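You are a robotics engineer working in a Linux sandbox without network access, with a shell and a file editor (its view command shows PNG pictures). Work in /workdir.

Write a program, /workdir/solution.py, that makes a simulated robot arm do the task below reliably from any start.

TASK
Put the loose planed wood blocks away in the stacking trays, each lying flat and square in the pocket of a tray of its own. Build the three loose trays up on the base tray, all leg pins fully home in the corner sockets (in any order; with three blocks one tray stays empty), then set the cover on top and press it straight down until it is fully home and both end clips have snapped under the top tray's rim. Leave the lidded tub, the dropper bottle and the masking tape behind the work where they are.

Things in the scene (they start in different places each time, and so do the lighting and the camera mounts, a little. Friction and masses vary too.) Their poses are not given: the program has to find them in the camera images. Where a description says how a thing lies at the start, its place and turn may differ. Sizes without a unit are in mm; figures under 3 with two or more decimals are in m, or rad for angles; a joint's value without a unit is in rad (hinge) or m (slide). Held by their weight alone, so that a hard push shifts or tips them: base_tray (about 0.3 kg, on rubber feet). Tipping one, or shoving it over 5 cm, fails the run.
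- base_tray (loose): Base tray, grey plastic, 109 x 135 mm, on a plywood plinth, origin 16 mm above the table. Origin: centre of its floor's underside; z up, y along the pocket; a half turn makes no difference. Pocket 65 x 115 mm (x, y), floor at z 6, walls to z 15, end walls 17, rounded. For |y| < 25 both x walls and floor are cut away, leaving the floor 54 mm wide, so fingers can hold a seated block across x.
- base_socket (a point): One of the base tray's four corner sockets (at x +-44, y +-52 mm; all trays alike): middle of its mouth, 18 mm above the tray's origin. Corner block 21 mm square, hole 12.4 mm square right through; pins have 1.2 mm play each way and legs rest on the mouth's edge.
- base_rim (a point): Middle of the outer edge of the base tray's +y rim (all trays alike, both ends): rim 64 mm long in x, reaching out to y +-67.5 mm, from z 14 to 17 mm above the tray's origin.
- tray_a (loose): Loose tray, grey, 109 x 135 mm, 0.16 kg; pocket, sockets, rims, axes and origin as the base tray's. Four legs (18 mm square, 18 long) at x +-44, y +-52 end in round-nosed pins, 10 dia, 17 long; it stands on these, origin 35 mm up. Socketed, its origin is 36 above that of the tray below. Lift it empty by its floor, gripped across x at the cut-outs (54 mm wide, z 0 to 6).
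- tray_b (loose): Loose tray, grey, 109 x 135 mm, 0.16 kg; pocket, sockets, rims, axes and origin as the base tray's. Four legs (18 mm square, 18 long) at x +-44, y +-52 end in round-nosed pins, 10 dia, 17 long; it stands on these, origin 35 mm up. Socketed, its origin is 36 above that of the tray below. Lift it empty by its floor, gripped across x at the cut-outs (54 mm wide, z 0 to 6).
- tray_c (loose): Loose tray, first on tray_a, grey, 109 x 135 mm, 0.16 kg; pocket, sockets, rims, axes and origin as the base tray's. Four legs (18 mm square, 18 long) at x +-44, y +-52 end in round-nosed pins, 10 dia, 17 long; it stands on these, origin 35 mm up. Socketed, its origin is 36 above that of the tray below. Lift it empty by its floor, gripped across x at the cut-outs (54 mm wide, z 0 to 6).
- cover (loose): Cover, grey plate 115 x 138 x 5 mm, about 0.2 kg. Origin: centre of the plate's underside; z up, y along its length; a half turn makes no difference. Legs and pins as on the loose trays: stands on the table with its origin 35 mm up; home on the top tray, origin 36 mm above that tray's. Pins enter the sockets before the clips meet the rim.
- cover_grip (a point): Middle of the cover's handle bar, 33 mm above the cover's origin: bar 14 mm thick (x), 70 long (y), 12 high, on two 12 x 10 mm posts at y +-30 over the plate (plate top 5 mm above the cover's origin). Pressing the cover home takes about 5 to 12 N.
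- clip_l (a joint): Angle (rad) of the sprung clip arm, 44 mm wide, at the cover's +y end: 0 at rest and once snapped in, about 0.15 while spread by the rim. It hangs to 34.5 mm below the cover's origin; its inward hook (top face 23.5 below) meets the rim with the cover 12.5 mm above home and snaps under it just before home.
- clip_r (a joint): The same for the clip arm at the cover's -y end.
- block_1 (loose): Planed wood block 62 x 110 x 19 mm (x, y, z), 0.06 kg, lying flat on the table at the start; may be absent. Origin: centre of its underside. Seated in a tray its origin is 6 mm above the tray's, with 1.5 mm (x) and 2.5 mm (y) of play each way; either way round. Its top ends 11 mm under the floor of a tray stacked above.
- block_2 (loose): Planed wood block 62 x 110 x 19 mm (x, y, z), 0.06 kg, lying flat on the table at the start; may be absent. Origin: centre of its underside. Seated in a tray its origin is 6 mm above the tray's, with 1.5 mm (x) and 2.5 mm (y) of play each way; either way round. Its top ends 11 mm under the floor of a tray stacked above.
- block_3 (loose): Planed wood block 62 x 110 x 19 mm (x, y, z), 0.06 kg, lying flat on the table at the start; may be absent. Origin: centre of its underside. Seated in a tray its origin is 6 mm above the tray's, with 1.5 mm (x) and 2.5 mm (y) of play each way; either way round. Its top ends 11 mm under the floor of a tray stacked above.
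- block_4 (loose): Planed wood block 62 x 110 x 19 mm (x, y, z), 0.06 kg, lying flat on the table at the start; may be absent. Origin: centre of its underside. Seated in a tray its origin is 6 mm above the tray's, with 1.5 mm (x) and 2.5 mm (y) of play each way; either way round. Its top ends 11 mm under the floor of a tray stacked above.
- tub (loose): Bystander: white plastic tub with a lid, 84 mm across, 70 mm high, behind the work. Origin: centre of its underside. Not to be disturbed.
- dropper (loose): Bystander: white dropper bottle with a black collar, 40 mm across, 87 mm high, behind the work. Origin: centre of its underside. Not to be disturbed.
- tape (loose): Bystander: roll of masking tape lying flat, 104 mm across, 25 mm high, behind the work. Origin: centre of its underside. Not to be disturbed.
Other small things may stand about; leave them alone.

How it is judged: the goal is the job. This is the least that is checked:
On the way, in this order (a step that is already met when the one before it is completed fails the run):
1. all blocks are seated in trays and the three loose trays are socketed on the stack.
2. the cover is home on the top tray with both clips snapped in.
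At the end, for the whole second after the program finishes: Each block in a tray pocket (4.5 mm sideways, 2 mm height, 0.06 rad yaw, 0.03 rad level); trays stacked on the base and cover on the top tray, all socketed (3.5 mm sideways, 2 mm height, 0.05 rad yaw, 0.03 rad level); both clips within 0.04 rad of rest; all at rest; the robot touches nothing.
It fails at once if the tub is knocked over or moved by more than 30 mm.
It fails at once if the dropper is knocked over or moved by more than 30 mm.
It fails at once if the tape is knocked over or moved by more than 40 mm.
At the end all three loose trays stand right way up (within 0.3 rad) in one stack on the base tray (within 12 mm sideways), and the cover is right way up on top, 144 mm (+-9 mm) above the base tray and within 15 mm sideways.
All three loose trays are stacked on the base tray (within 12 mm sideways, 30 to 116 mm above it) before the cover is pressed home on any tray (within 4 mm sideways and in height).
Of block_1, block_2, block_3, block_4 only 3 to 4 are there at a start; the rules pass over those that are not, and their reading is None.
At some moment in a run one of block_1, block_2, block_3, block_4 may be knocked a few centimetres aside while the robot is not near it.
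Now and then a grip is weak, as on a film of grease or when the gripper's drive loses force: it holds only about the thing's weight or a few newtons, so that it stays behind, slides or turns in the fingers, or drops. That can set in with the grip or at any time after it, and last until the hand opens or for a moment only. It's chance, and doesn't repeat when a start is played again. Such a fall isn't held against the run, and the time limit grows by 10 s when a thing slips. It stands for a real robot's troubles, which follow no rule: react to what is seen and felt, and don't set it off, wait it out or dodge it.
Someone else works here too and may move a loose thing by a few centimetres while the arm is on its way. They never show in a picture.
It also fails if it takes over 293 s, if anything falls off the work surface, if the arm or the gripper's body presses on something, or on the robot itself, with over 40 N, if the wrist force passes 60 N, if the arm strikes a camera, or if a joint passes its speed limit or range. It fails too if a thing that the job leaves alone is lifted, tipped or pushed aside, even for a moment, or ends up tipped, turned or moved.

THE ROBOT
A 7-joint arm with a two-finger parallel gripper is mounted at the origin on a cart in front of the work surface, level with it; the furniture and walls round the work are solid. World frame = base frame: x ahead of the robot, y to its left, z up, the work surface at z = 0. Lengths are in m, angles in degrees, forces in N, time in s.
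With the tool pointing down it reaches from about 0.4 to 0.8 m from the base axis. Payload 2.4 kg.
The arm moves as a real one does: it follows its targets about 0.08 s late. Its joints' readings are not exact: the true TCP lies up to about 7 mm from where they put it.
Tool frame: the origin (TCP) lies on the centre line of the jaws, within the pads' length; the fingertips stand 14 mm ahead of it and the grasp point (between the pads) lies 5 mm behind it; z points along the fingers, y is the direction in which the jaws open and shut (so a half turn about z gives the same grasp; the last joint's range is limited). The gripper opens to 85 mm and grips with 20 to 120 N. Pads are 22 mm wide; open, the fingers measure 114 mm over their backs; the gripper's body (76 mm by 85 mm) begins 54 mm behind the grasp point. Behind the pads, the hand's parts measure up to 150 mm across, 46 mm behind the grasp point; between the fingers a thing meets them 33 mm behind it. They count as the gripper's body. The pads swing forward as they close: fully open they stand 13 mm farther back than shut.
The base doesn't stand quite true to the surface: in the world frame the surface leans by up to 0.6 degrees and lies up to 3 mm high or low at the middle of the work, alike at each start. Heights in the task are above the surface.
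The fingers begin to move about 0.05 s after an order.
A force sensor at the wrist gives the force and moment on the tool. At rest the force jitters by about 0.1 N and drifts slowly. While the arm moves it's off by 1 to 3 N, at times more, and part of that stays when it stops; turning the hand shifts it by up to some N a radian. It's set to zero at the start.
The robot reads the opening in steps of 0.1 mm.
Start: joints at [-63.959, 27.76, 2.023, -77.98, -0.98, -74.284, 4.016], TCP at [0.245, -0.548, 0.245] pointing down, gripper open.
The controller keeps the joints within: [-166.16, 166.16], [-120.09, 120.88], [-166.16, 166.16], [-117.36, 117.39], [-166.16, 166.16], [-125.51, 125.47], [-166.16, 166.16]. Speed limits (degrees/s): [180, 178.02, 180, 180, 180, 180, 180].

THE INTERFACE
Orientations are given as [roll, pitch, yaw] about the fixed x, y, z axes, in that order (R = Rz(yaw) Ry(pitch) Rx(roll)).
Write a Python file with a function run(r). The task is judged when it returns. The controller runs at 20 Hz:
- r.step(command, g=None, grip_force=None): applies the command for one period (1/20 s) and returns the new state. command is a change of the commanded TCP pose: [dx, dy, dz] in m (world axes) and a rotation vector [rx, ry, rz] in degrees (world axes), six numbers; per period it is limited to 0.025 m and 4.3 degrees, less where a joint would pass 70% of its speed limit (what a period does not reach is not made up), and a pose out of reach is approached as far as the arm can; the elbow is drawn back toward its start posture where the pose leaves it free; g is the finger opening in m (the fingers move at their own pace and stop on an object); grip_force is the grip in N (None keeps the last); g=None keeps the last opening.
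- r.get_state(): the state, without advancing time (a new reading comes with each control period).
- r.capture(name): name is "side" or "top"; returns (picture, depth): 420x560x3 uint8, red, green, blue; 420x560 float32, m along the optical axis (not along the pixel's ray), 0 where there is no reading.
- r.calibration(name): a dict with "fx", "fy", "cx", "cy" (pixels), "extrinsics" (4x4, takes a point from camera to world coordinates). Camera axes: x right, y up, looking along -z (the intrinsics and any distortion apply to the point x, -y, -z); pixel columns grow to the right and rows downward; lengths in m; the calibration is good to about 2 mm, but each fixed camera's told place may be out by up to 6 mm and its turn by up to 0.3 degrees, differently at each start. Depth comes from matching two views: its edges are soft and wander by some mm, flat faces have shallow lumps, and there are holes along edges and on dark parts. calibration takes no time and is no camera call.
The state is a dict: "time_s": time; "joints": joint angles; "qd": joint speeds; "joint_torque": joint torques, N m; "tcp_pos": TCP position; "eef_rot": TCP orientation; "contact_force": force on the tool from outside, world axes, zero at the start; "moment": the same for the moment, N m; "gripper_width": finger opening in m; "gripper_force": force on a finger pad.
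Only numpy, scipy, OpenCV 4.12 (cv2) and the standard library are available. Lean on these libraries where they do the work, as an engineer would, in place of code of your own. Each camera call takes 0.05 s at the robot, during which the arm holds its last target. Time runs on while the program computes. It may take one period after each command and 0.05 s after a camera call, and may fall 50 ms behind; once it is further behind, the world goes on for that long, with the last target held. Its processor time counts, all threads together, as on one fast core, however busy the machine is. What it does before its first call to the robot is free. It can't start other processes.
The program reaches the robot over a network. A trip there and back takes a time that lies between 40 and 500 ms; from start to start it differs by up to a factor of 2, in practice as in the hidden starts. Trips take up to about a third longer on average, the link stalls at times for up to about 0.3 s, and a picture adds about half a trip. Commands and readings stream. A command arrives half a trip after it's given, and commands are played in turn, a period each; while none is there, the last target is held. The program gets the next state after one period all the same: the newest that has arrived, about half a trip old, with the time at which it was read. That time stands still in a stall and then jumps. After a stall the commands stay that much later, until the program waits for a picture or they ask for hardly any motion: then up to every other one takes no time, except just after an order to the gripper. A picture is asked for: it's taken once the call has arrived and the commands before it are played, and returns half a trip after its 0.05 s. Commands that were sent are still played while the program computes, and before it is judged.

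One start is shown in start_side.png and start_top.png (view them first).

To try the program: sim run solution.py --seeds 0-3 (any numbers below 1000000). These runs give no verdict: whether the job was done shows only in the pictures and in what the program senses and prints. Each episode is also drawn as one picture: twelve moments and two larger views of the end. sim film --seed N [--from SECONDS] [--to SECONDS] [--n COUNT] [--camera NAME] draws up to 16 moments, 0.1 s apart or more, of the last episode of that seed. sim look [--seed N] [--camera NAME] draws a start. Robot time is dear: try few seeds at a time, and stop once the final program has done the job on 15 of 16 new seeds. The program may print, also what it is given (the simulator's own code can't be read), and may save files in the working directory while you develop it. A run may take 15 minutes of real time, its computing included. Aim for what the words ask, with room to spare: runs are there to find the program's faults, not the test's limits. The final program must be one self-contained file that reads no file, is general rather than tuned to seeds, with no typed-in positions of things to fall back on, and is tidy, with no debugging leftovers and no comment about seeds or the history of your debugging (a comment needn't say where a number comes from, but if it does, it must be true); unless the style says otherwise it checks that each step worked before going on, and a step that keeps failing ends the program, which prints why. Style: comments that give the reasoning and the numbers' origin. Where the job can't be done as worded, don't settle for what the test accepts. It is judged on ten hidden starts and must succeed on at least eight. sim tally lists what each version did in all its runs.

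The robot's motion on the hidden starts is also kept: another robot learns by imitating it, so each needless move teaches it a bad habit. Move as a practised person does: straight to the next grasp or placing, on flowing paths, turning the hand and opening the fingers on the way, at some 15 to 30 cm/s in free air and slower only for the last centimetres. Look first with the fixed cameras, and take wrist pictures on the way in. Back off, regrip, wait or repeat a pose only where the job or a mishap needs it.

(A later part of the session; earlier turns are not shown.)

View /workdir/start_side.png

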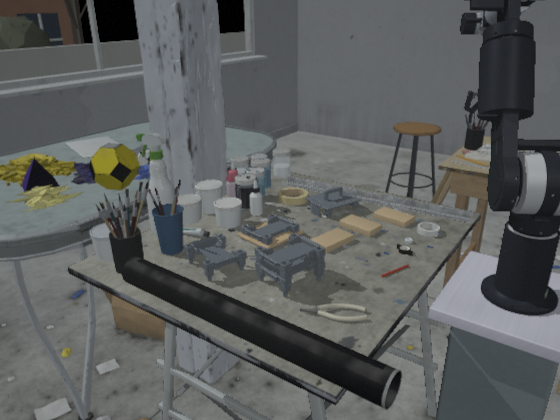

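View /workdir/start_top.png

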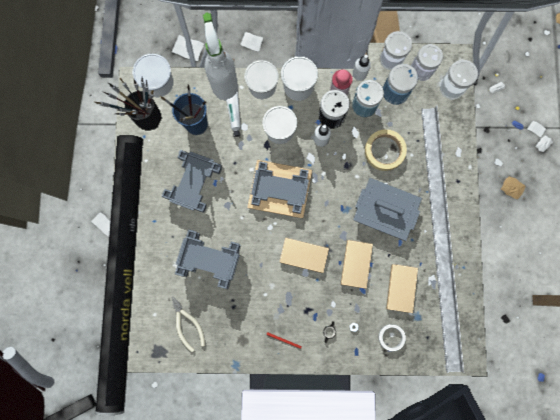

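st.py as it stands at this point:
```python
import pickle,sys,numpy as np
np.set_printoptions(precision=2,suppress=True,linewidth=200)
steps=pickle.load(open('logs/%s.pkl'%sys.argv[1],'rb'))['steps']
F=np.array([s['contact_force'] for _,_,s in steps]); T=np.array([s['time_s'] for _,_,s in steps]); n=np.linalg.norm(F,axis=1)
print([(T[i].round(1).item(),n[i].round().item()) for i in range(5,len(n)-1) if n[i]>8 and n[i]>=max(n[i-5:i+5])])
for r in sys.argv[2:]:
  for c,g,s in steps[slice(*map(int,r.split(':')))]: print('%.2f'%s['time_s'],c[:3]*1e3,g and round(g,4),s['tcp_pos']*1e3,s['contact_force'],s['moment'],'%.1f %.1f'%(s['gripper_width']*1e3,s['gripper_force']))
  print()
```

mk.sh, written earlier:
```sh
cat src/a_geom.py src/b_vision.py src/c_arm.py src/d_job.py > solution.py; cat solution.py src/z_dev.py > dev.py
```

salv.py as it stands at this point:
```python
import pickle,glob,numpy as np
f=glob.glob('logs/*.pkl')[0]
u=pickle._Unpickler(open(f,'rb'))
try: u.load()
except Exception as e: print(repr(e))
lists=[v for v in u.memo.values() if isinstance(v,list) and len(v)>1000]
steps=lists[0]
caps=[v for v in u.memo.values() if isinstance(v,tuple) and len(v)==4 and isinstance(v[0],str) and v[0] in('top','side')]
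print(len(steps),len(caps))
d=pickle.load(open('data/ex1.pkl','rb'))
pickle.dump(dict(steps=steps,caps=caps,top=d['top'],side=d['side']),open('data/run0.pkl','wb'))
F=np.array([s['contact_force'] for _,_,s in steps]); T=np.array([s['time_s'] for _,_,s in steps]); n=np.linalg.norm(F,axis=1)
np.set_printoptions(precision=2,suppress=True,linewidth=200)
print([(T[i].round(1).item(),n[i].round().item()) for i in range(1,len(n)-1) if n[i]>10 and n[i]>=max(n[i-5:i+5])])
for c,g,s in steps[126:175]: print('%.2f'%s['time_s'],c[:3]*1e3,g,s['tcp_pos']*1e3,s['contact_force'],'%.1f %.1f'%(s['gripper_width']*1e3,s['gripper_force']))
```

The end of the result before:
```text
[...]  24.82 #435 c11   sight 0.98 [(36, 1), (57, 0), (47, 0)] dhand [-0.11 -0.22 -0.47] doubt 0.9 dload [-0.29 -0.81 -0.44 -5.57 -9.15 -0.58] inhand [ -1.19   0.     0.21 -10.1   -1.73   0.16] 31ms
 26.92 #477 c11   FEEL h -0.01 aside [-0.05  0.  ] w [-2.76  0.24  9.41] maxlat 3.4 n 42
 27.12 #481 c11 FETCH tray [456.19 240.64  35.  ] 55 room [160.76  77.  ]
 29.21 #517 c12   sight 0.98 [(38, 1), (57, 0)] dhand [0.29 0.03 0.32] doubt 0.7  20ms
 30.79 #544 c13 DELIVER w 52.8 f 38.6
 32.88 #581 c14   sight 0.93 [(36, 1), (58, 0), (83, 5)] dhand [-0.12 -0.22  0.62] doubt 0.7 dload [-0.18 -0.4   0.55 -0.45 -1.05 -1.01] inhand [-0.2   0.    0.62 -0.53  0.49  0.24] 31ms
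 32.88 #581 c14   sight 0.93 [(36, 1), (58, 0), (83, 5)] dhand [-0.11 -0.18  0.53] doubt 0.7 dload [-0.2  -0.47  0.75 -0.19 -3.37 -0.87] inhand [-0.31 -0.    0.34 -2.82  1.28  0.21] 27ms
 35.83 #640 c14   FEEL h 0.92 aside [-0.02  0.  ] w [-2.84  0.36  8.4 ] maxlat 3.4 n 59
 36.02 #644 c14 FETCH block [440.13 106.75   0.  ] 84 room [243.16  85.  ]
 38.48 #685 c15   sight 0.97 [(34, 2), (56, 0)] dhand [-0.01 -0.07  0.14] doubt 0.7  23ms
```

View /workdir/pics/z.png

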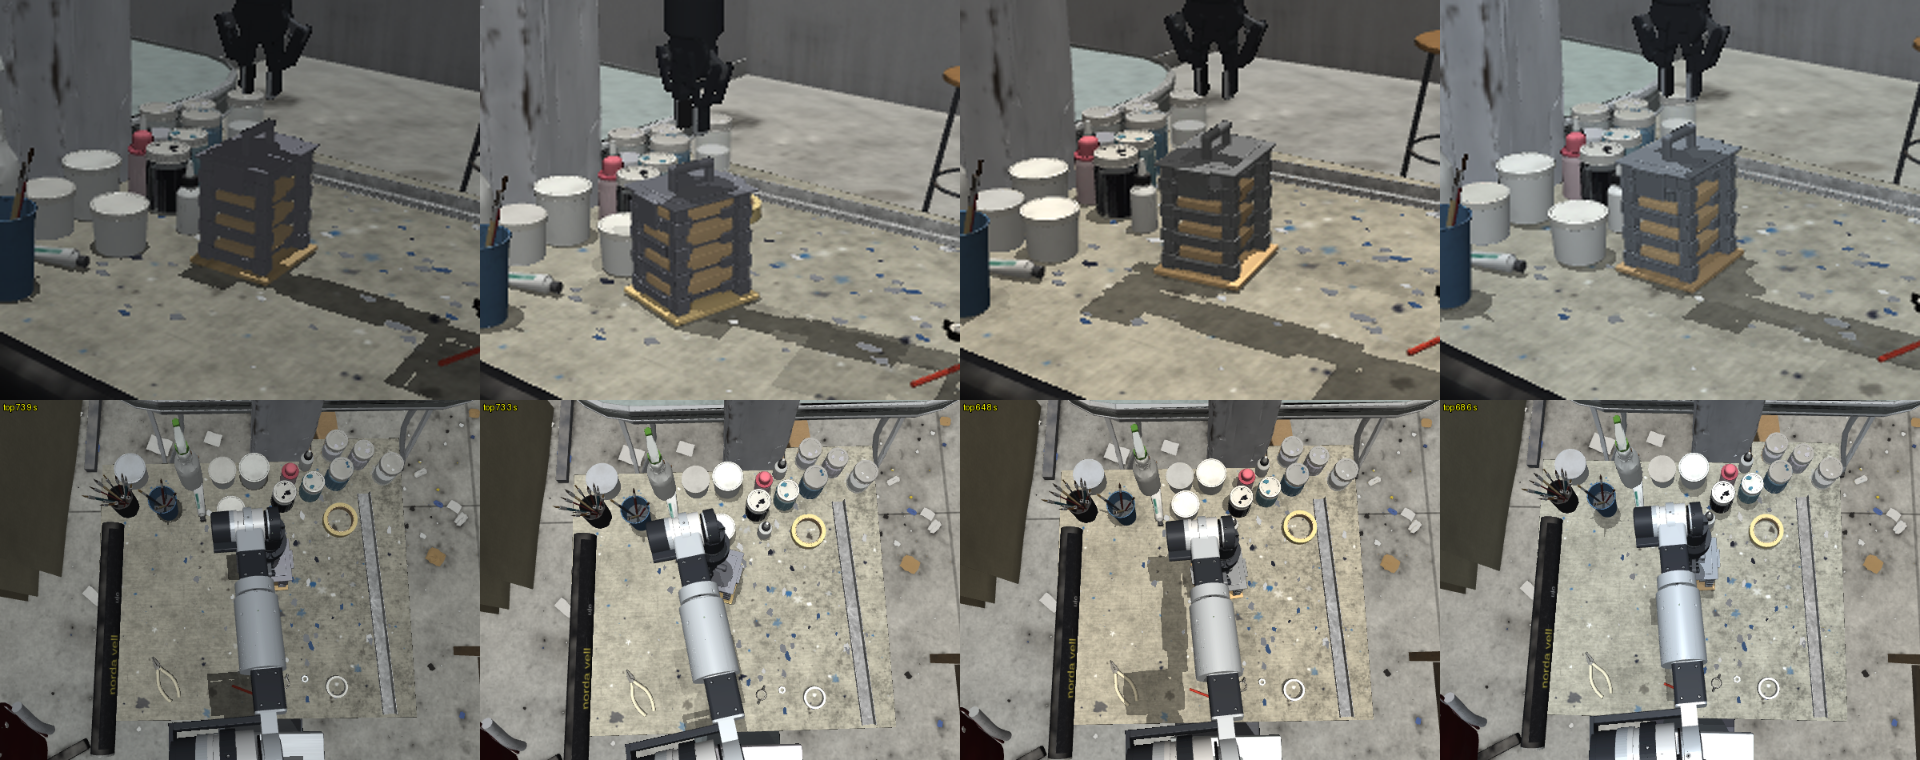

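```bash
cd /workdir; cat > src/inj.py <<'E'
PLAN={}   # tag -> list of (level, attempt, action, arg)
exec_plan=None
def tagnow(): return round(abs(REC['top']['extrinsics'][0,3]*1e5))
INJ=dict(open=0,armed=None,bias=None)
def due(j,t,act):
    for lv,att,a,arg in PLAN.get(tagnow(),[]):
        if a==act and lv==len(j.stack) and att==t.failures and (lv,att,a) not in INJ: INJ[lv,att,a]=1; ev('INJECT',a,arg); return arg
_step=Rec.step
def step(s,c,g=None,f=None):
    if g is not None: INJ['g']=g
    j=JOB[0]
    if INJ['armed'] is not None and j.held:
        if INJ['armed'](j): INJ['armed']=None; INJ['open']=5
    if INJ['open']>0:
        INJ['open']-=1; g=INJ['g']+.02 if INJ['open'] else INJ['g']
    return _step(s,c,g,f)
Rec.step=step
def pre_deliver(j,t):
    a=due(j,t,'drop')
    if a is not None:
        L=apart(j.picked_at,j.home_of(t)); INJ['armed']=(lambda j:1-apart(j.arm.target,j.home_of(t))/L>a) if a>0 else (lambda j:j.arm.target[2,3]>j.picked_at[2,3]+.002)
    INJ['bias']=due(j,t,'bias')
wrap('deliver',pre_deliver)
_ins=Job.insert
def insert(j,t,seat):
    if INJ['bias'] is not None: seat=nudged(seat,np.r_[t.T[:2,:2]@np.array(INJ['bias'])*MM,0,0,0,0]); INJ['bias']=None
    if due(j,t,'putback'): raise Mishap('injected')
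    a=due(j,t,'early')
    if a: INJ['armed']=lambda j:j.arm.target[2,3]-seat[2,3]<a*MM
    return _ins(j,t,seat)
Job.insert=insert
_room=Job.room
def room(j,t,T=None):
    sp,op=_room(j,t,T)
    if INJ.get('cramp') is t and apart(t.T if T is None else T,INJ['crampT'])<.025: sp=-.005
    return sp,op
Job.room=room
def pre_fetch(j,t):
    if due(j,t,'stop'): raise GiveUp('test over')
    if due(j,t,'cramp'): INJ['cramp']=t; INJ['crampT']=t.T.copy()
wrap('fetch',pre_fetch)
E
cat > mki.sh <<'E'
sh mk.sh; python3 - "$1" <<'P'
import sys
s=open('dev.py').read().replace('#INJECT',open('src/inj.py').read().replace("exec_plan=None","PLAN="+sys.argv[1]))
open('devi.py','w').write(s)
P
E
sh mki.sh "{39422:[(1,0,'drop',.55),(2,0,'drop',.8),(3,0,'drop',.8),(4,0,'stop',1)],39500:[(1,0,'drop',0),(2,0,'drop',.4),(3,0,'bias',(3,0)),(4,0,'bias',(0,6.5)),(5,0,'bias',(-2,-4)),(6,0,'stop',1)],36929:[(1,0,'bias',(0,4)),(2,0,'putback',1),(3,0,'cramp',1),(4,0,'bias',(5,0)),(5,0,'stop',1)],37707:[(3,0,'drop',.97),(7,0,'early',12)]}"; time sim run devi.py --seeds 3-6
```

```text
seed 3: ran (66.16 s, 0.65 s of it while the program computed)
  peaks (forces smoothed over 0.04 s; joint_speed as a share of its limit): {'wrist_N': 26.6, 'joint_speed': 0.48}; upsets: ['block_1 was moved 25 mm at 2.8 s', 'block_4 knocked at 30.5 s']
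  printed:
    6.3 s: a block has moved by 25 mm
    8.5 s: the block slipped out of the fingers
    28.7 s: the tray slipped out of the fingers
    51.1 s: the block slipped out of the fingers
    Stopped: test over.
    log 39422_5343 wall [252.21645426750183, 126.47077345848083] 1083 30
seed 4: ran (86.65 s, 0.57 s of it while the program computed)
  peaks (forces smoothed over 0.04 s; joint_speed as a share of its limit): {'wrist_N': 21.6, 'joint_speed': 0.44}
  printed:
    6.7 s: the block slipped out of the fingers
    20.3 s: the tray slipped out of the fingers
    53.0 s: the tray caught 18 mm above home
    54.5 s: the tray caught 17 mm above home
    56.0 s: the tray caught 18 mm above home
    58.0 s: the tray caught 17 mm above home
    60.0 s: the tray caught 17 mm above home
    61.9 s: the tray caught 18 mm above home
    62.2 s: the tray will not go in
    82.6 s: the block caught 10 mm above home
    Stopped: test over.
    log 39500_5983 wall [347.1701867580414, 141.83822464942932] 1521 34
seed 5: ran (61.23 s, 0.12 s of it while the program computed)
  peaks (forces smoothed over 0.04 s; joint_speed as a share of its limit): {'wrist_N': 38.61, 'joint_speed': 0.44}
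  printed:
    10.0 s: the block caught 12 mm above home
    17.8 s: injected
    32.1 s: the block has no room for the fingers; sliding it clear
    36.8 s: a block has moved by 9 mm
    38.2 s: the block has no room for the fingers; sliding it clear
    55.0 s: the tray caught 17 mm above home
    56.7 s: the tray caught 17 mm above home
    Stopped: test over.
    log 36929_5975 wall [255.0747995376587, 90.7657699584961] 1068 23
seed 6: ran (81.44 s, 0.38 s of it while the program computed)
  peaks (forces smoothed over 0.04 s; joint_speed as a share of its limit): {'wrist_N': 30.24, 'joint_speed': 0.47}; upsets: ['block_1 knocked at 17.1 s']
  printed:
    24.5 s: a block has moved by 62 mm
    26.9 s: the block is not in the fingers as it should be
    46.7 s: the block has shifted in the fingers
    67.3 s: the cover slipped out of the fingers
    Done: the blocks are in their trays, the trays stacked and the cover pressed home.
    log 37707_4102 wall [337.3532853126526, 155.99498677253723] 1381 36
seed 3 drawn, picture: /workdir/pics/film_19_3.png
seed 4 drawn, picture: /workdir/pics/film_19_4.png
seed 5 drawn, picture: /workdir/pics/film_19_5.png
seed 6 drawn, picture: /workdir/pics/film_19_6.png
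4 run

real	9m7.856s
user	0m0.113s
sys	0m0.039s
```

```bash
cd /workdir; for t in 39422_5343 39500_5983 36929_5975 37707_4102; do echo $t; python3 st.py $t; grep -E "FEEL|FETCH|NOTE|INJ|ecover|RECOV|sight 0.[0-7]|refine.*score 0\.[0-7]|refine.* [0-9]{3}ms" logs/$t.txt | sed -E 's/ err \[[^]]*\]//' | cut -c1-190; done; grep -A14 "RECOVER" logs/39422_5343.txt | cut -c1-150
```

View /workdir/pics/film_19_3.png

```text
39422_5343
[(6.8, 24.0), (23.0, 16.0), (40.8, 29.0), (45.3, 13.0), (49.3, 20.0)]
  0.47 #0 c1 FETCH block [435.03 -17.21   0.  ] 82 room [16.38 85.  ]
  6.33 #102 c3    refine top block d [-10.19  -1.04   0.     0.     0.     3.22] score 0.52 n 53  8ms
  6.33 #102 c3 NOTE a block has moved by 25 mm
  7.12 #110 c4 INJECT drop 0.55
  8.51 #138 c4 NOTE the block slipped out of the fingers
  8.51 #138 c4 RECOVER
  9.06 #142 c5    refine side block d [0. 0. 0. 0. 0. 0.] score 0.00 n 83  8ms
 12.56 #199 c7    refine side block d [  -5.93    5.69    1.97 -138.19  660.88   25.45] score 0.31 n 69  35ms
 12.56 #199 c7    refine side block d [  3.69  -0.68  -4.88 237.26  -5.35   8.12] score 0.14 n 87  35ms
 12.56 #199 c7 recovered [532.69  -3.05  13.71] tilt 0.26 False
 12.56 #199 c7 FETCH block [532.69  -3.05  13.71] 40 room [-7.96 68.  ]
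 18.23 #293 c9    refine top block d [  0.01  -0.12   0.     0.     0.   -46.28] score 0.73 n 14  8ms
 22.77 #371 c11   FEEL h 0.66 aside [0. 0.] w [-0.39  0.37  5.24] maxlat 1.5 n 40
 22.96 #375 c11 FETCH tray [ 612.23 -223.     71.  ] 90 room [610.43  77.  ]
 26.98 #442 c13 INJECT drop 0.8
 28.74 #477 c13 NOTE the tray slipped out of the fingers
 28.74 #477 c13 RECOVER
 29.26 #481 c14    refine side tray d [0. 0. 0. 0. 0. 0.] score 0.00 n 58  16ms
 32.72 #539 c16    refine side tray d [  7.51   2.77 -12.41 312.96 396.59   3.62] score 0.08 n 148  51ms
 32.72 #539 c16    refine side tray d [  2.18   6.28   4.86 309.45   6.84 130.12] score 0.10 n 221  47ms
 32.72 #539 c16    refine side tray d [  -1.01    0.33   -6.81   95.78 -110.61   22.97] score 0.11 n 271  51ms
 32.72 #539 c16    refine side tray d [  3.17  -4.33  -6.02 235.58 137.6   91.35] score 0.14 n 166  55ms
 32.72 #539 c16    refine side tray d [  0.46  -0.29   3.53 165.23 -11.85  86.06] score 0.24 n 236  51ms
 32.72 #539 c16 recovered [637.69 -32.48  43.57] tilt 0.09 False
 32.72 #539 c16 FETCH tray [637.69 -32.48  43.57] 13 room [-27.51  60.  ]
 45.10 #757 c20   FEEL h 2.10 aside [-0.46 -0.  ] w [-0.22  0.75  7.5 ] maxlat 1.6 n 48
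 45.34 #761 c20 FETCH block [417.28 141.38   0.  ] 96 room [ 9.1 80.2]
 49.33 #828 c22 INJECT drop 0.8
 51.06 #863 c22 NOTE the block slipped out of the fingers
 51.06 #863 c22 RECOVER
 51.58 #867 c23    refine side block d [0. 0. 0. 0. 0. 0.] score 0.00 n 104  7ms
 55.13 #925 c25    refine side block d [   6.58   -0.23    1.52 -103.3  -200.65  110.08] score 0.26 n 132  55ms
 55.13 #925 c25    refine side tray d [-0.02  0.01 -0.03  0.    0.    2.72] score 0.78 n 50  16ms
 55.13 #925 c25 recovered [598.53  18.24  69.44] tilt 0.04 False
 55.13 #925 c25 FETCH block [598.53  18.24  69.44] 167 room [89.3 85. ]
 64.31 #1079 c29   FEEL h 0.52 aside [-0.04  0.03] w [-1.76  1.09  6.15] maxlat 1.9 n 61
 64.55 #1083 c29 INJECT stop 1
39500_5983
[(6.0, 20.0), (11.0, 19.0), (15.3, 12.0), (19.1, 8.0), (37.5, 22.0), (41.2, 9.0), (45.8, 11.0), (52.9, 19.0), (54.4, 16.0), (56.0, 15.0), (58.0, 17.0), (59.9, 17.0), (61.8, 13.0), (69.6, 10.0), (75.2, 22.0), (79.1, 21.0), (85.1, 12.0)]
  0.42 #0 c1 FETCH block [ 417.28 -133.03    0.  ] 131 room [13.6 85. ]
  6.27 #98 c4 INJECT drop 0
  6.72 #107 c4 NOTE the block slipped out of the fingers
  6.72 #107 c4 RECOVER
  7.14 #111 c5 recovered [ 418.82 -134.63    0.  ] tilt 0.00 False
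  7.14 #111 c5 FETCH block [428.85 -14.25   0.  ] 89 room [ 7.73 77.45]
 15.24 #254 c9   FEEL h 0.46 aside [-0.06  0.  ] w [-1.86 -0.06  5.31] maxlat 2.8 n 38
 15.46 #258 c9 FETCH tray [456.34 240.93  71.  ] 55 room [185.02  77.  ]
 19.11 #321 c11 INJECT drop 0.4
 20.28 #345 c11 NOTE the tray slipped out of the fingers
 20.28 #345 c11 RECOVER
 20.72 #349 c12    refine side tray d [ 3.22 -0.36  0.    0.    0.   48.28] score 0.10 n 66  15ms
 24.32 #412 c14    refine side tray d [  1.75   0.62   3.   -26.79  21.41  14.83] score 0.91 n 309  106ms
 24.32 #412 c14    refine side tray d [   6.67   -2.59   -7.27   79.6   148.29 -189.96] score 0.33 n 169  59ms
 24.32 #412 c14    refine side tray d [ -0.68  -2.99   7.35  71.22 134.22  -9.52] score 0.21 n 246  66ms
 24.32 #412 c14    refine side tray d [ -2.22  -1.26  -6.33 135.9  -75.23  18.88] score 0.12 n 199  52ms
 24.32 #412 c14    refine side tray d [ -6.4    1.4   -8.68 -30.35 -30.69 102.15] score 0.09 n 284  59ms
 24.32 #412 c14    refine side tray d [-0.42  0.04 -4.21 63.43 46.14 85.56] score 0.05 n 283  71ms
 24.32 #412 c14 recovered [541.75 156.62  63.9 ] tilt 0.33 False
 24.32 #412 c14 FETCH tray [541.75 156.62  63.9 ] 22 room [219.14  64.  ]
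 31.01 #530 c16    refine top base d [-0.23  0.16  0.    0.    0.   -1.66] score 0.78 n 99  11ms
 31.01 #530 c16    refine top block d [ 0.    1.12  0.    0.    0.   13.98] score 0.67 n 38  11ms
 31.01 #530 c16    refine top block d [  4.72   1.01   0.     0.     0.   128.7 ] score 0.69 n 38  16ms
 37.20 #644 c18   FEEL h 0.43 aside [-0.04  0.01] w [-1.92  0.26  5.17] maxlat 2.6 n 71
 37.27 #648 c18 FETCH block [ 419.57 -135.23    0.  ] 131 room [10.98 83.97]
 45.69 #792 c22   FEEL h 0.51 aside [0. 0.] w [-0.63  0.35  5.52] maxlat 1.8 n 40
 45.89 #796 c22 FETCH tray [456.33 241.03  35.  ] 55 room [160.47  77.  ]
 49.71 #858 c24 INJECT bias (0, 6.5)
 52.98 #919 c25   FEEL h 17.65 aside [0. 0.] w [-5.38  0.87 21.29] maxlat 5.7 n 24
 52.98 #919 c25 NOTE the tray caught 18 mm above home
 54.52 #950 c25   FEEL h 17.41 aside [ 1.77 -2.41] w [-4.28  0.71 17.9 ] maxlat 4.5 n 24
 54.52 #950 c25 NOTE the tray caught 17 mm above home
 56.05 #980 c25   FEEL h 17.72 aside [-1.78  2.42] w [-4.61  1.21 17.26] maxlat 5.1 n 23
 56.05 #980 c25 NOTE the tray caught 18 mm above home
 57.98 #1019 c25   FEEL h 17.50 aside [ 3.65 -5.91] w [-4.14 -0.14 12.98] maxlat 4.7 n 32
 57.98 #1019 c25 NOTE the tray caught 17 mm above home
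 60.01 #1059 c25   FEEL h 17.41 aside [-3.95  3.63] w [-4.81 -0.84 12.42] maxlat 4.6 n 33
 60.01 #1059 c25 NOTE the tray caught 17 mm above home
 61.91 #1097 c25   FEEL h 17.67 aside [ 5.09 -7.42] w [-4.04  0.3  13.12] maxlat 3.0 n 31
 61.91 #1097 c25 NOTE the tray caught 18 mm above home
 62.24 #1104 c25 NOTE the tray will not go in
 62.24 #1104 c25 RECOVER
 67.12 #1196 c26 recovered [457.6  242.82  35.  ] tilt 0.00 False
 67.12 #1196 c26 FETCH tray [457.6  242.82  35.  ] 55 room [158.3  77. ]
 75.08 #1335 c30   FEEL h 0.54 aside [0. 0.] w [-4.35  0.7  12.64] maxlat 5.9 n 61
 75.28 #1339 c30 FETCH block [440.06 106.86   0.  ] 84 room [243.16  85.  ]
 79.16 #1404 c32 INJECT bias (-2, -4)
 82.62 #1469 c33   FEEL h 10.38 aside [0. 0.] w [-0.09  0.99  5.04] maxlat 2.2 n 27
 82.62 #1469 c33 NOTE the block caught 10 mm above home
 85.02 #1517 c33   FEEL h 0.50 aside [0.51 1.71] w [-1.92  0.7   5.85] maxlat 2.7 n 40
 85.22 #1521 c33 INJECT stop 1
36929_5975
[(6.2, 18.0), (9.9, 9.0), (12.6, 12.0), (24.7, 11.0), (29.9, 19.0), (33.4, 39.0), (39.5, 40.0), (43.3, 22.0), (47.8, 22.0), (56.6, 9.0), (59.7, 13.0)]
  0.51 #0 c1 FETCH block [419.45 -15.81   0.  ] 73 room [74.69 85.  ]
  6.42 #100 c4 INJECT bias (0, 4)
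 10.03 #166 c5   FEEL h 11.51 aside [-0.01 -0.  ] w [-2.16  1.19  9.39] maxlat 2.7 n 28
 10.03 #166 c5 NOTE the block caught 12 mm above home
 12.40 #213 c5   FEEL h 2.77 aside [-0.13  2.58] w [-1.19  0.7   5.44] maxlat 2.0 n 39
 12.60 #217 c5 FETCH tray [ 534.9  -138.92   71.  ] 163 room [276.49  77.  ]
 17.83 #304 c8 INJECT putback 1
 17.83 #304 c8 NOTE injected
 17.83 #304 c8 RECOVER
 22.03 #383 c9 recovered [ 533.92 -138.03   71.  ] tilt 0.00 False
 22.03 #383 c9 FETCH tray [ 533.92 -138.03   71.  ] 164 room [278.12  77.  ]
 29.64 #516 c13   FEEL h 0.77 aside [-0. -0.] w [-0.09  0.03  5.44] maxlat 0.9 n 59
 29.84 #520 c13 INJECT cramp 1
 29.84 #520 c13 FETCH block [399.19 155.71   0.  ] 19 room [-5.   74.21]
 32.11 #559 c14 NOTE the block has no room for the fingers; sliding it clear
 36.83 #649 c15 NOTE a block has moved by 9 mm
 38.19 #667 c16 NOTE the block has no room for the fingers; sliding it clear
 47.71 #843 c19   FEEL h 0.66 aside [0. 0.] w [-2.43  0.64  8.88] maxlat 3.4 n 48
 47.90 #847 c19 FETCH tray [ 533.4  -138.35   35.  ] 163 room [274.19  77.  ]
 51.25 #903 c21 INJECT bias (5, 0)
 54.98 #973 c22   FEEL h 16.99 aside [0.03 0.02] w [2.13 0.64 7.29] maxlat 3.7 n 34
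 54.98 #973 c22 NOTE the tray caught 17 mm above home
 56.74 #1008 c22   FEEL h 16.90 aside [ 1.64 -2.5 ] w [-1.03  3.13  9.46] maxlat 3.5 n 28
 56.74 #1008 c22 NOTE the tray caught 17 mm above home
 59.55 #1064 c22   FEEL h 1.09 aside [-0.92  2.18] w [0.6  0.59 5.1 ] maxlat 1.8 n 49
 59.75 #1068 c22 INJECT stop 1
37707_4102
[(10.4, 12.0), (20.6, 11.0), (24.9, 14.0), (40.9, 17.0), (49.9, 17.0), (59.2, 12.0), (78.8, 31.0)]
  0.42 #0 c1 FETCH block [483.69 -22.47   0.  ] 11 room [20.44 85.  ]
 10.27 #171 c5   FEEL h 0.49 aside [0. 0.] w [-1.19  0.39  6.66] maxlat 1.8 n 38
 10.47 #175 c5 FETCH tray [ 586.34 -185.83   71.  ] 130 room [236.69  77.  ]
 13.84 #230 c7    refine top block d [-0.37 -0.97  0.    0.    0.   -8.69] score 0.36 n 10  7ms
 20.45 #348 c9   FEEL h 0.86 aside [-0.01  0.01] w [-1.33  0.95  6.81] maxlat 1.9 n 77
 20.63 #352 c9 FETCH block [423.9 134.2   0. ] 113 room [26.68 85.  ]
 24.51 #416 c11    refine top block d [-5.75  7.43  0.    0.    0.   14.95] score 0.38 n 97  11ms
 24.51 #416 c11 NOTE a block has moved by 62 mm
 24.87 #422 c11 INJECT drop 0.97
 26.93 #457 c12   sight 0.18 [(35, 0), (58, 0), (3, 13)] dhand [-0.43  0.2  -0.28] doubt 1.0 dload [-0.52  0.06 -0.73  0.08 -0.38 -0.19] inhand [-0.53 -0.1   1.66 -0.33  0.23  0.04] 35ms
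 26.93 #457 c12   sight 0.72 [(34, 0), (58, 0), (13, 4)] dhand [-0.16  0.09 -0.24] doubt 1.0 dload [   0.89  -17.3   -11.94 -224.3   -28.37   -0.08] inhand [ -17.8    -0.05   12.92  -14.02 -
 26.93 #457 c12 NOTE the block is not in the fingers as it should be
 26.93 #457 c12 RECOVER
 27.39 #461 c13    refine side block d [0. 0. 0. 0. 0. 0.] score 0.00 n 96  7ms
 30.82 #520 c15    refine side block d [  21.27    2.41   11.83  -15.3   -81.31 -190.42] score 0.53 n 78  31ms
 30.82 #520 c15    refine side block d [  0.46   5.23   6.74  82.5  -75.39 114.76] score 0.27 n 145  23ms
 30.82 #520 c15 recovered [624.07  28.47  58.  ] tilt 0.00 True
 30.82 #520 c15 FETCH tray [579.85 206.33  35.  ] 78 room [44.66 77.  ]
 40.71 #693 c19   FEEL h 1.57 aside [0. 0.] w [-1.76  0.35  8.17] maxlat 2.9 n 45
 40.92 #697 c19 FETCH block [ 450.03 -102.16    0.  ] 160 room [59.18 85.  ]
 46.69 #795 c22 NOTE the block has shifted in the fingers
 49.72 #855 c22   FEEL h 0.24 aside [-0.02  0.01] w [-1.93  0.37  7.51] maxlat 2.5 n 53
 49.92 #859 c22 FETCH tray [ 586.35 -186.05   35.  ] 130 room [236.86  77.  ]
 59.00 #1021 c25   FEEL h 0.69 aside [0. 0.] w [-0.83  0.46  5.83] maxlat 1.3 n 64
 59.18 #1025 c25 FETCH cover [434.16 307.66  35.  ] 171 room [292.34  37.  ]
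 65.88 #1142 c28 INJECT early 12
 67.35 #1171 c28 NOTE the cover slipped out of the fingers
 67.35 #1171 c28 RECOVER
 67.87 #1175 c29    refine side cover d [0.88 5.57 0.   0.   0.   2.09] score 0.01 n 185  8ms
 71.51 #1235 c31    refine side cover d [ -0.59  -0.34   1.69  54.97 -18.87  26.95] score 0.38 n 200  68ms
 71.51 #1235 c31    refine side cover d [   3.5    10.4     2.56 -152.33  -72.62   36.32] score 0.37 n 222  59ms
 71.51 #1235 c31    refine side tray d [ 1.56  0.72  0.    0.    0.   10.76] score 0.67 n 2  15ms
 71.51 #1235 c31    refine side tray d [0.49 0.31 0.03 0.   0.   1.23] score 0.67 n 2  16ms
 71.51 #1235 c31 recovered [625.33  30.26 168.71] tilt 0.01 False
 71.51 #1235 c31 FETCH cover [625.33  30.26 168.71] 3 room [203.3  37. ]
 78.66 #1359 c34   FEEL h 0.26 aside [-0.98  0.19] w [-4.89  0.85 24.28] maxlat 6.0 n 42
  8.51 #138 c4 RECOVER
  9.06 #142 c5    refine side block d [0. 0. 0. 0. 0. 0.] score 0.00 n 83  8ms
 12.56 #199 c7    refine side block d [  0.69   0.95  -1.86 -56.05 -30.92  49.54] score 0.98 n 161  47ms
 12.56 #199 c7    refine side block d [  -5.93    5.69    1.97 -138.19  660.88   25.45] score 0.31 n 69  35ms
 12.56 #199 c7    refine side block d [  3.69  -0.68  -4.88 237.26  -5.35   8.12] score 0.14 n 87  35ms
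 12.56 #199 c7    refine side cover d [ 0.03  0.02  0.    0.    0.   -0.95] score 0.99 n 179  15ms
 12.56 #199 c7    refine side tray d [ 0.08 -0.05  0.    0.    0.    0.39] score 0.99 n 114  11ms
 12.56 #199 c7    refine side tray d [0.   0.05 0.   0.   0.   0.25] score 0.99 n 212  12ms
 12.56 #199 c7    refine side block d [ 0.01 -0.04  0.    0.    0.    0.83] score 0.99 n 117  7ms
 12.56 #199 c7    refine side block d [-0.02 -0.02  0.    0.    0.    0.32] score 0.99 n 118  8ms
 12.56 #199 c7    refine side base d [-0.02  0.01  0.    0.    0.   -0.33] score 0.93 n 210  11ms
 12.56 #199 c7 recovered [532.69  -3.05  13.71] tilt 0.26 False
 12.56 #199 c7 FETCH block [532.69  -3.05  13.71] 40 room [-7.96 68.  ]
 15.61 #248 c8   sight 0.98 [(23, 0), (23, 0)] dhand [0.37 0.04 0.29] doubt 1.3 err [ 0.84 -8.31 -1.13 -5.57  4.03 -1.86]  20ms
 15.61 #248 c8    refine side block d [ 0.21 -0.28  0.   -0.    0.    1.92] score 0.99 n 67  11ms
--
 28.74 #477 c13 RECOVER
 29.26 #481 c14    refine side tray d [0. 0. 0. 0. 0. 0.] score 0.00 n 58  16ms
 32.72 #539 c16    refine side tray d [ -2.31   3.52   2.76  -1.37 -80.91 -31.39] score 0.98 n 253  42ms
 32.72 #539 c16    refine side tray d [  7.51   2.77 -12.41 312.96 396.59   3.62] score 0.08 n 148  51ms
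 32.72 #539 c16    refine side tray d [  2.18   6.28   4.86 309.45   6.84 130.12] score 0.10 n 221  47ms
 32.72 #539 c16    refine side tray d [  -1.01    0.33   -6.81   95.78 -110.61   22.97] score 0.11 n 271  51ms
 32.72 #539 c16    refine side tray d [  3.17  -4.33  -6.02 235.58 137.6   91.35] score 0.14 n 166  55ms
 32.72 #539 c16    refine side tray d [  0.46  -0.29   3.53 165.23 -11.85  86.06] score 0.24 n 236  51ms
 32.72 #539 c16    refine side cover d [ 0.01  0.02  0.    0.    0.   -0.22] score 0.99 n 179  12ms
 32.72 #539 c16    refine side tray d [ 0.04  0.05  0.    0.    0.   -0.79] score 0.98 n 216  11ms
 32.72 #539 c16    refine side block d [-0.03 -0.08  0.    0.    0.    0.23] score 0.99 n 117  7ms
 32.72 #539 c16    refine side block d [ 0.19 -0.05  0.    0.    0.    1.97] score 0.99 n 118  11ms
 32.72 #539 c16    refine side tray d [ 0.05 -0.25  0.    0.    0.   -3.43] score 0.99 n 229  16ms
 32.72 #539 c16    refine side base d [0.16 0.02 0.   0.   0.   1.62] score 0.92 n 132  19ms
 32.72 #539 c16    refine side block d [ 0.9  -0.5   0.21  0.    0.    6.64] score 0.92 n 35  12ms
--
 51.06 #863 c22 RECOVER
 51.58 #867 c23    refine side block d [0. 0. 0. 0. 0. 0.] score 0.00 n 104  7ms
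 55.13 #925 c25    refine side block d [  2.53   2.24  -0.86 -22.84 -55.19  33.71] score 0.95 n 79  73ms
 55.13 #925 c25    refine side block d [   6.58   -0.23    1.52 -103.3  -200.65  110.08] score 0.26 n 132  55ms
 55.13 #925 c25    refine side cover d [ 0.07 -0.01  0.    0.    0.    1.21] score 0.99 n 180  15ms
 55.13 #925 c25    refine side tray d [-0.04 -0.04  0.    0.    0.   -0.16] score 0.99 n 217  12ms
 55.13 #925 c25    refine side block d [-0.02 -0.02  0.    0.    0.    0.86] score 0.99 n 118  11ms
 55.13 #925 c25    refine side tray d [-0.01 -0.03  0.    0.    0.    0.69] score 1.00 n 232  15ms
 55.13 #925 c25    refine side tray d [-0.15  0.08  0.    0.    0.   -0.77] score 0.92 n 118  16ms
 55.13 #925 c25    refine side tray d [-0.07  0.04  0.32  0.    0.    0.14] score 0.92 n 119  15ms
 55.13 #925 c25    refine side tray d [-0.02  0.01 -0.03  0.    0.    2.72] score 0.78 n 50  16ms
 55.13 #925 c25 recovered [598.53  18.24  69.44] tilt 0.04 False
 55.13 #925 c25 FETCH block [598.53  18.24  69.44] 167 room [89.3 85. ]
 58.25 #977 c26   sight 0.99 [(35, 0), (59, 0)] dhand [-0.07 -0.15 -0.18] doubt 0.9 err [  2.04  -8.74  -1.87 -10.84   0.85  -8.28]  27ms
 58.25 #977 c26    refine side block d [-0.32  1.33  0.   -0.   -0.   29.13] score 0.98 n 43  15ms
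```

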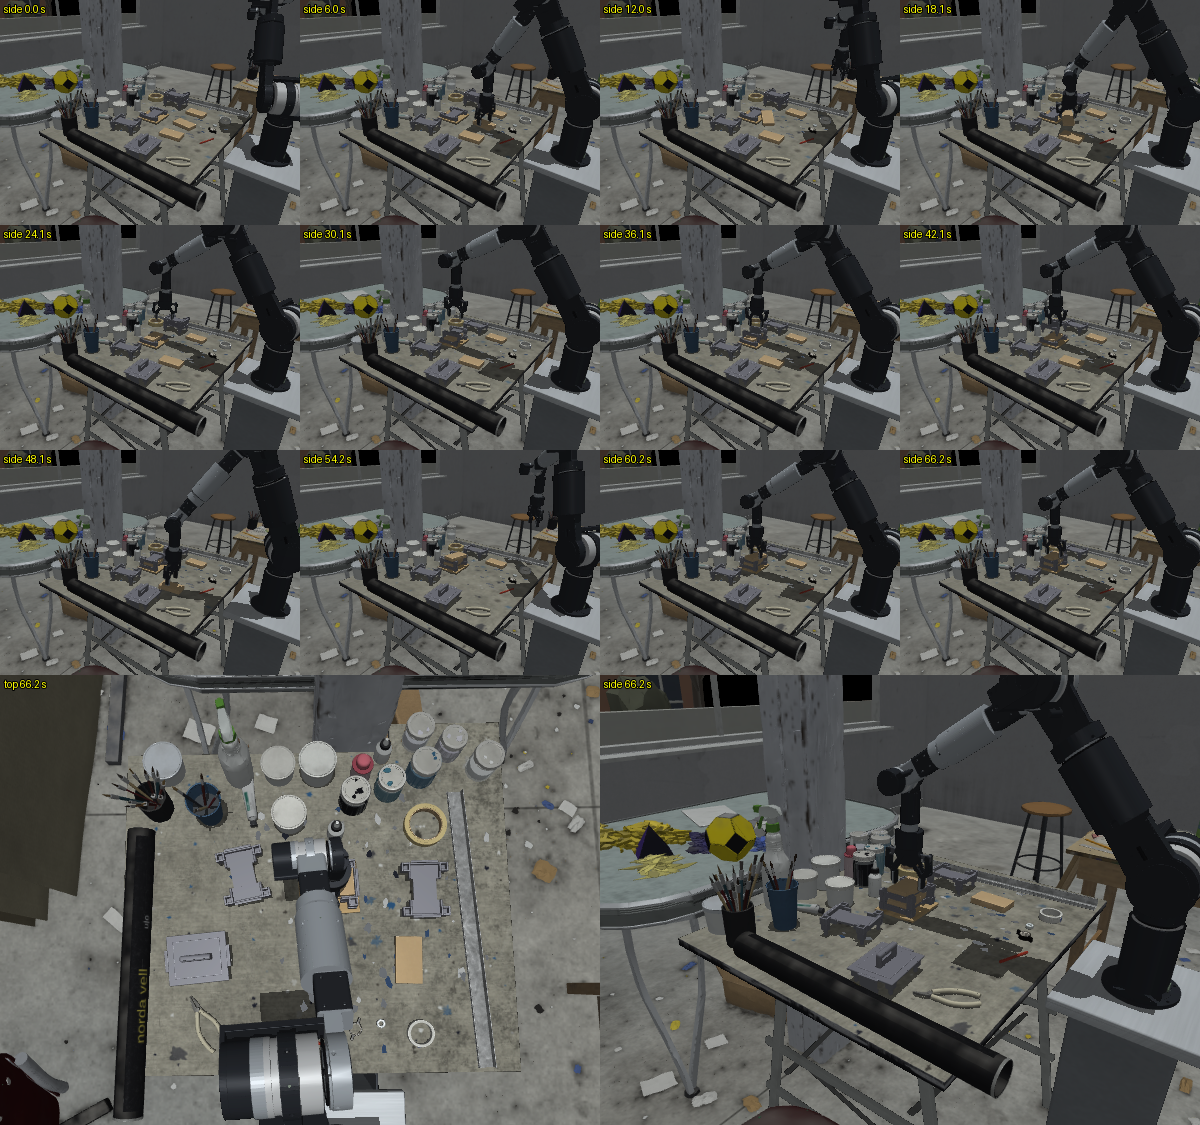

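```bash
cd /workdir; python3 - <<'E'
import pickle,glob,numpy as np,re
np.set_printoptions(precision=1,suppress=True,linewidth=200)
for f in glob.glob('logs/*.pkl'):
    st=pickle.load(open(f,'rb'))['steps']; Q=np.array([s['joints'] for _,_,s in st]); P=np.array([s['tcp_pos'] for _,_,s in st]); i=Q[:,3].argmin()
    v=np.array([np.linalg.norm(c[:3]) for c,_,_ in st])*20
    print(f,Q.min(0),Q.max(0),'at',P[i]*1e3,'r %.0f'%(np.hypot(*P[i,:2])*1e3),'rmin %.0f'%(np.hypot(*P[:,:2].T).min()*1e3),Q[i],'still %.2f'%(v<.002).mean())
    L=open(f[:-3]+'txt').read().split('\n'); out=[]; seen=False
    for l in L:
        if 'FETCH' in l: seen='block' in l or 'cover' in l
        if seen and 'refine top tray' in l and ' c3 ' not in l: out.append(re.search(r'd \[(.*)\]',l).group(1).split()[:2]); seen=False
    print('   ',out)
E
python3 st.py 36929_5975 565:640:2
```

```text
logs/37895_5382.pkl [ -64.    10.   -16.  -114.9  -13.8  -77.2 -126.1] [ 31.7  44.4  20.2 -70.1  13.2 -35.3 137.7] at [ 439.9 -140.2   40.7] r 462 rmin 425 [ -19.4   26.5    7.  -114.9   -4.3  -39.    -3. ] still 0.11
    [['-0.18', '-0.36'], ['-0.33', '-0.06'], ['0.', '-0.04']]
logs/39422_5343.pkl [ -64.     9.3  -24.1 -116.8  -21.1  -75.2  -92.7] [ 26.2  43.4  15.1 -77.8  12.8 -29.4  90.9] at [408.3 -94.9 115.2] r 419 rmin 416 [  -5.9   15.9   -3.  -116.8    1.4  -46.7    6.7] still 0.12
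    [['0.1', '-0.17'], ['1.1', '-0.2'], ['-0.04', '0.01']]
logs/37707_4102.pkl [ -64.    11.1  -18.  -116.7   -7.6  -78.1  -91.1] [ 39.   43.4  15.1 -72.1  10.1 -34.5 138.4] at [425.9 136.   58.3] r 447 rmin 440 [  17.1   23.2    5.5 -116.7   -2.4  -39.8    1.6] still 0.12
    [['0.98', '-1.12'], ['0.54', '-0.91'], ['0.49', '-0.18']]
logs/39280_6160.pkl [ -64.     3.7  -17.8 -117.1   -5.   -76.5  -27.7] [ 42.1  47.1   8.5 -71.1  13.5 -33.7 128. ] at [419.5  21.4  16. ] r 420 rmin 383 [  16.8   30.1  -11.7 -117.1   11.5  -33.9   11.8] still 0.11
    [['0.41', '-0.64'], ['-1.11', '0.82'], ['-0.56', '-0.06'], ['0.25', '0.1']]
logs/39500_5983.pkl [ -64.    10.8  -23.  -116.8   -9.7  -75.  -115.6] [ 32.   43.4  16.9 -76.   19.5 -34.  121. ] at [433.5  -9.9  43. ] r 434 rmin 431 [   4.9   25.5   -2.5 -116.8    2.7  -37.8    1. ] still 0.13
    [['-0.01', '-0.01'], ['0.38', '0.17'], ['0.53', '0.32']]
logs/36929_5975.pkl [ -64.     8.8  -18.9 -117.    -3.   -75.2    3. ] [ 32.7  44.1   6.4 -77.8  15.1 -33.6  94.4] at [419.7 -16.5  41.6] r 420 rmin 405 [  12.    26.7  -12.  -117.     9.8  -36.8   10.8] still 0.15
    [['-0.53', '0.34']]
[(6.2, 18.0), (9.9, 9.0), (12.6, 12.0), (24.7, 11.0), (29.9, 19.0), (33.4, 39.0), (39.5, 40.0), (43.3, 22.0), (47.8, 22.0), (56.6, 9.0), (59.7, 13.0)]
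32.44 [ 0.    0.01 -0.81] None [397.71 161.72  45.03] [0.1  0.06 0.29] [-0.03 -0.01 -0.  ] 50.2 0.0
32.56 [ 0.    0.   -0.12] None [397.7  162.16  42.71] [0.03 0.04 0.15] [ 0.    0.   -0.02] 32.2 0.0
32.66 [ 0.    0.   -0.65] None [397.31 162.13  40.24] [-0.12 -0.21 -0.03] [-0.03  0.   -0.  ] 20.2 0.0
32.75 [ 0.    0.   -0.65] None [397.15 162.06  39.46] [ 0.07 -0.16 -0.03] [-0.02 -0.01 -0.01] 20.0 0.0
32.86 [ 0.    0.   -0.65] None [397.38 162.35  39.19] [ 0.24 -0.31 -0.13] [-0.02  0.   -0.02] 20.0 0.0
32.96 [ 0.    0.   -0.55] None [397.46 162.37  37.99] [ 0.12 -0.02 -0.04] [-0.01  0.    0.  ] 20.0 0.0
33.05 [ 0.    0.   -0.61] None [397.45 162.35  36.7 ] [ 0.08 -0.16 -0.1 ] [-0.02  0.01 -0.02] 20.0 0.0
33.16 [ 0.    0.   -0.65] None [397.46 162.36  35.31] [ 0.32 -0.11  0.02] [-0.01 -0.01 -0.01] 20.0 0.0
33.26 [ 0.    0.   -0.34] None [397.31 162.29  34.18] [-2.13  0.2  16.64] [-0.02  0.58 -0.02] 20.0 8.1
33.35 [0.   0.   0.05] None [397.31 162.28  34.08] [-4.34  0.91 32.76] [ 0.18  0.93 -0.  ] 20.0 16.4
33.44 [0.   0.   0.05] None [397.35 162.29  34.06] [-7.17  0.29 37.28] [ 0.12  1.5  -0.  ] 20.0 18.6
33.56 [ 0.    0.   -0.01] None [397.31 162.3   34.27] [-0.74 -0.43  4.43] [-0.09  0.21  0.01] 20.0 2.2
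33.66 [ 0.    0.   -0.01] None [397.31 162.3   34.27] [-0.63 -0.4   4.47] [-0.07  0.21 -0.02] 20.0 2.3
33.73 [ 0.22 -0.11 -0.01] None [397.29 162.3   34.27] [-0.05 -0.2   3.96] [-0.05  0.08 -0.02] 20.0 2.0
33.84 [ 0.48 -0.23 -0.02] None [397.28 162.29  34.28] [ 0.54 -0.2   3.4 ] [-0.02 -0.05 -0.  ] 20.0 1.7
33.94 [ 0.71 -0.34 -0.03] None [397.22 162.27  34.28] [ 1.03 -0.    3.06] [ 0.01 -0.12  0.01] 20.0 1.5
33.94 [ 0.91 -0.43 -0.02] None [397.22 162.27  34.28] [ 1.03 -0.    3.06] [ 0.01 -0.12  0.01] 20.0 1.5
34.15 [ 1.06 -0.51 -0.05] None [398.43 161.5   34.42] [ 0.2  -0.04  0.16] [-0.   -0.01 -0.02] 20.0 0.0
34.26 [ 1.19 -0.57 -0.05] None [399.56 160.85  34.48] [0.13 0.03 0.09] [-0.02  0.01 -0.01] 20.0 0.0
34.33 [ 1.28 -0.61 -0.05] None [401.12 160.05  34.51] [-0.24 -0.07  0.18] [-0.01  0.01  0.  ] 20.0 0.0
34.45 [ 1.33 -0.64 -0.05] None [403.78 158.73  34.43] [-0.05 -0.12 -0.15] [-0.01  0.   -0.  ] 20.0 0.0
34.56 [ 1.35 -0.65 -0.05] None [406.28 157.72  34.27] [-0.4   0.18  1.57] [0.03 0.14 0.01] 20.0 0.8
34.66 [ 1.33 -0.64 -0.03] None [408.83 156.68  34.26] [-0.73  0.28  2.53] [ 0.04  0.17 -0.01] 20.0 1.3
34.73 [ 1.28 -0.61 -0.02] None [410.86 155.81  34.24] [-0.87  0.27  3.98] [0.06 0.26 0.02] 20.0 2.0
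34.83 [ 1.19 -0.57 -0.01] None [413.58 154.6   34.22] [-1.19  0.36  5.69] [0.09 0.34 0.  ] 20.0 2.9
34.96 [ 1.06 -0.51  0.  ] None [416.94 153.07  34.21] [-1.56  0.83  6.58] [ 0.08  0.37 -0.  ] 20.0 3.3
35.06 [ 0.91 -0.43  0.  ] None [419.53 151.86  34.2 ] [-1.94  0.85  6.78] [0.13 0.42 0.02] 20.0 3.5
35.14 [ 0.71 -0.34  0.01] None [421.55 150.91  34.19] [-1.68  0.86  7.11] [0.12 0.42 0.  ] 20.0 3.5
35.25 [ 0.48 -0.23  0.01] None [423.94 149.76  34.19] [-1.46  0.68  6.76] [ 0.13  0.4  -0.01] 20.0 3.5
35.33 [ 0.22 -0.11  0.01] None [425.54 148.99  34.19] [-1.5   0.56  6.6 ] [ 0.11  0.4  -0.01] 20.0 3.4
35.46 [0.   0.   0.01] None [427.44 148.06  34.19] [-1.42  0.84  6.54] [ 0.13  0.37 -0.  ] 20.0 3.3
35.55 [0. 0. 0.] None [428.4  147.59  34.19] [-1.52  0.53  6.44] [0.12 0.37 0.02] 20.0 3.2
35.66 [0.   0.   0.65] None [428.99 147.3   34.19] [-1.49  0.63  6.18] [ 0.11  0.36 -0.01] 20.0 3.1
35.76 [0.   0.   2.85] None [429.04 147.27  34.19] [-0.91  0.72  5.46] [ 0.16  0.25 -0.  ] 20.0 2.8
35.84 [0.   0.   5.08] None [428.86 147.11  34.31] [ 0.19 -0.33 -0.31] [-0.01 -0.01  0.  ] 20.0 0.0
35.95 [0.   0.   4.31] None [427.75 146.91  37.77] [ 0.11 -0.59 -0.51] [-0.01  0.01 -0.01] 20.0 0.0
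36.06 [-0.   -0.01  2.19] None [428.09 147.02  47.86] [ 0.36  0.31 -0.82] [-0.03  0.01  0.  ] 20.0 0.0
36.16 [-0.01 -0.02 -2.09] None [429.29 147.21  58.48] [0.37 0.08 0.27] [-0.04 -0.   -0.01] 20.0 0.0
```

```bash
cd /workdir; cat > kin.py <<'E'
import pickle,glob,numpy as np
from scipy.spatial.transform import Rotation as R
from scipy.optimize import least_squares,minimize
np.set_printoptions(precision=4,suppress=True,linewidth=200)
st=sum([pickle.load(open(f,'rb'))['steps'][::10] for f in glob.glob('logs/*.pkl')],[])
Q=np.radians([s['joints'] for _,_,s in st]); P=np.array([s['tcp_pos'] for _,_,s in st]); E=R.from_euler('xyz',[s['eef_rot'] for _,_,s in st],degrees=True)
def rots(Q,sg):
    out=[];r=R.identity(len(Q))
    for i in range(7):
        r=r*R.from_rotvec(np.outer(Q[:,i]*sg[i],[0,0,1] if i%2==0 else [0,1,0])); out.append(r)
    return out
import itertools
best=min(((lambda d:(d*d[0].inv()).magnitude().mean())(rots(Q,sg)[-1].inv()*E),sg) for sg in itertools.product([1,-1],repeat=7)); print(best); sg=best[1]
def A(Q): return np.concatenate([np.tile(np.eye(3),(len(Q),1,1))]+[r.as_matrix() for r in rots(Q,sg)],2)
a=A(Q).reshape(-1,24); w=np.linalg.lstsq(a,P.ravel(),rcond=1e-6)[0]; print(w.reshape(8,3),np.abs(a@w-P.ravel()).max())
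for z in (.012,.05,.1,.2):
  for tilt in (0,5,10):
    row=[]
    for q3 in (-30,-15,0,15,30):
        def f(x):
            q=np.array([[x[0],x[1],np.radians(q3),np.radians(-117.2),x[2],x[3],0]]); p=A(q)[0]@w; ax=rots(q,sg)[-1].apply([0,0,1])[0]
            return np.r_[p[1],p[2]-z,ax[0]+np.sin(np.radians(tilt)),ax[1]]
        x=least_squares(f,[0,.4,0,-.7]).x; row.append((A(np.array([[x[0],x[1],np.radians(q3),np.radians(-117.2),x[2],x[3],0]]))[0]@w)[0])
    print(z,tilt,np.array(row))
E
python3 kin.py; grep -h -B0 "FETCH block" logs/*.txt | grep -o "\[.*0\.  \]" | sort | uniq | tr -d '[]' | awk '{printf "%.0f ", sqrt($1*$1+$2*$2)}'
```

```text
(np.float64(5.518377536189524e-16), (1, 1, 1, -1, 1, -1, 1))
[[ 0.     -0.      0.1338]
 [ 0.      0.0382  0.1338]
 [-0.      0.0382  0.2199]
 [ 0.     -0.0322  0.2199]
 [ 0.     -0.0322  0.2033]
 [-0.     -0.0232  0.2033]
 [ 0.     -0.0232  0.1502]
 [-0.      0.      0.1502]] 9.992007221626409e-16
0.012 0 [0.3895 0.4149 0.441  0.4663 0.4897]
0.012 5 [0.3651 0.3895 0.4145 0.4388 0.4616]
0.012 10 [0.3406 0.3643 0.3885 0.4121 0.4343]
0.05 0 [0.3883 0.4116 0.4355 0.4589 0.4812]
0.05 5 [0.3634 0.386  0.4091 0.4319 0.4536]
0.05 10 [0.3389 0.3609 0.3834 0.4056 0.4269]
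0.1 0 [0.3801 0.4012 0.4229 0.4447 0.4656]
0.1 5 [0.3548 0.3754 0.3967 0.418  0.4385]
0.1 10 [0.3303 0.3505 0.3714 0.3924 0.4126]
0.2 0 [0.3398 0.3577 0.3772 0.3973 0.4166]
0.2 5 [0.3139 0.3318 0.3513 0.3713 0.3904]
0.2 10 [0.2896 0.3075 0.3271 0.3469 0.366 ]
478 438 441 503 468 461 469 428 441 419 420 429 435 458 453 473 484
```

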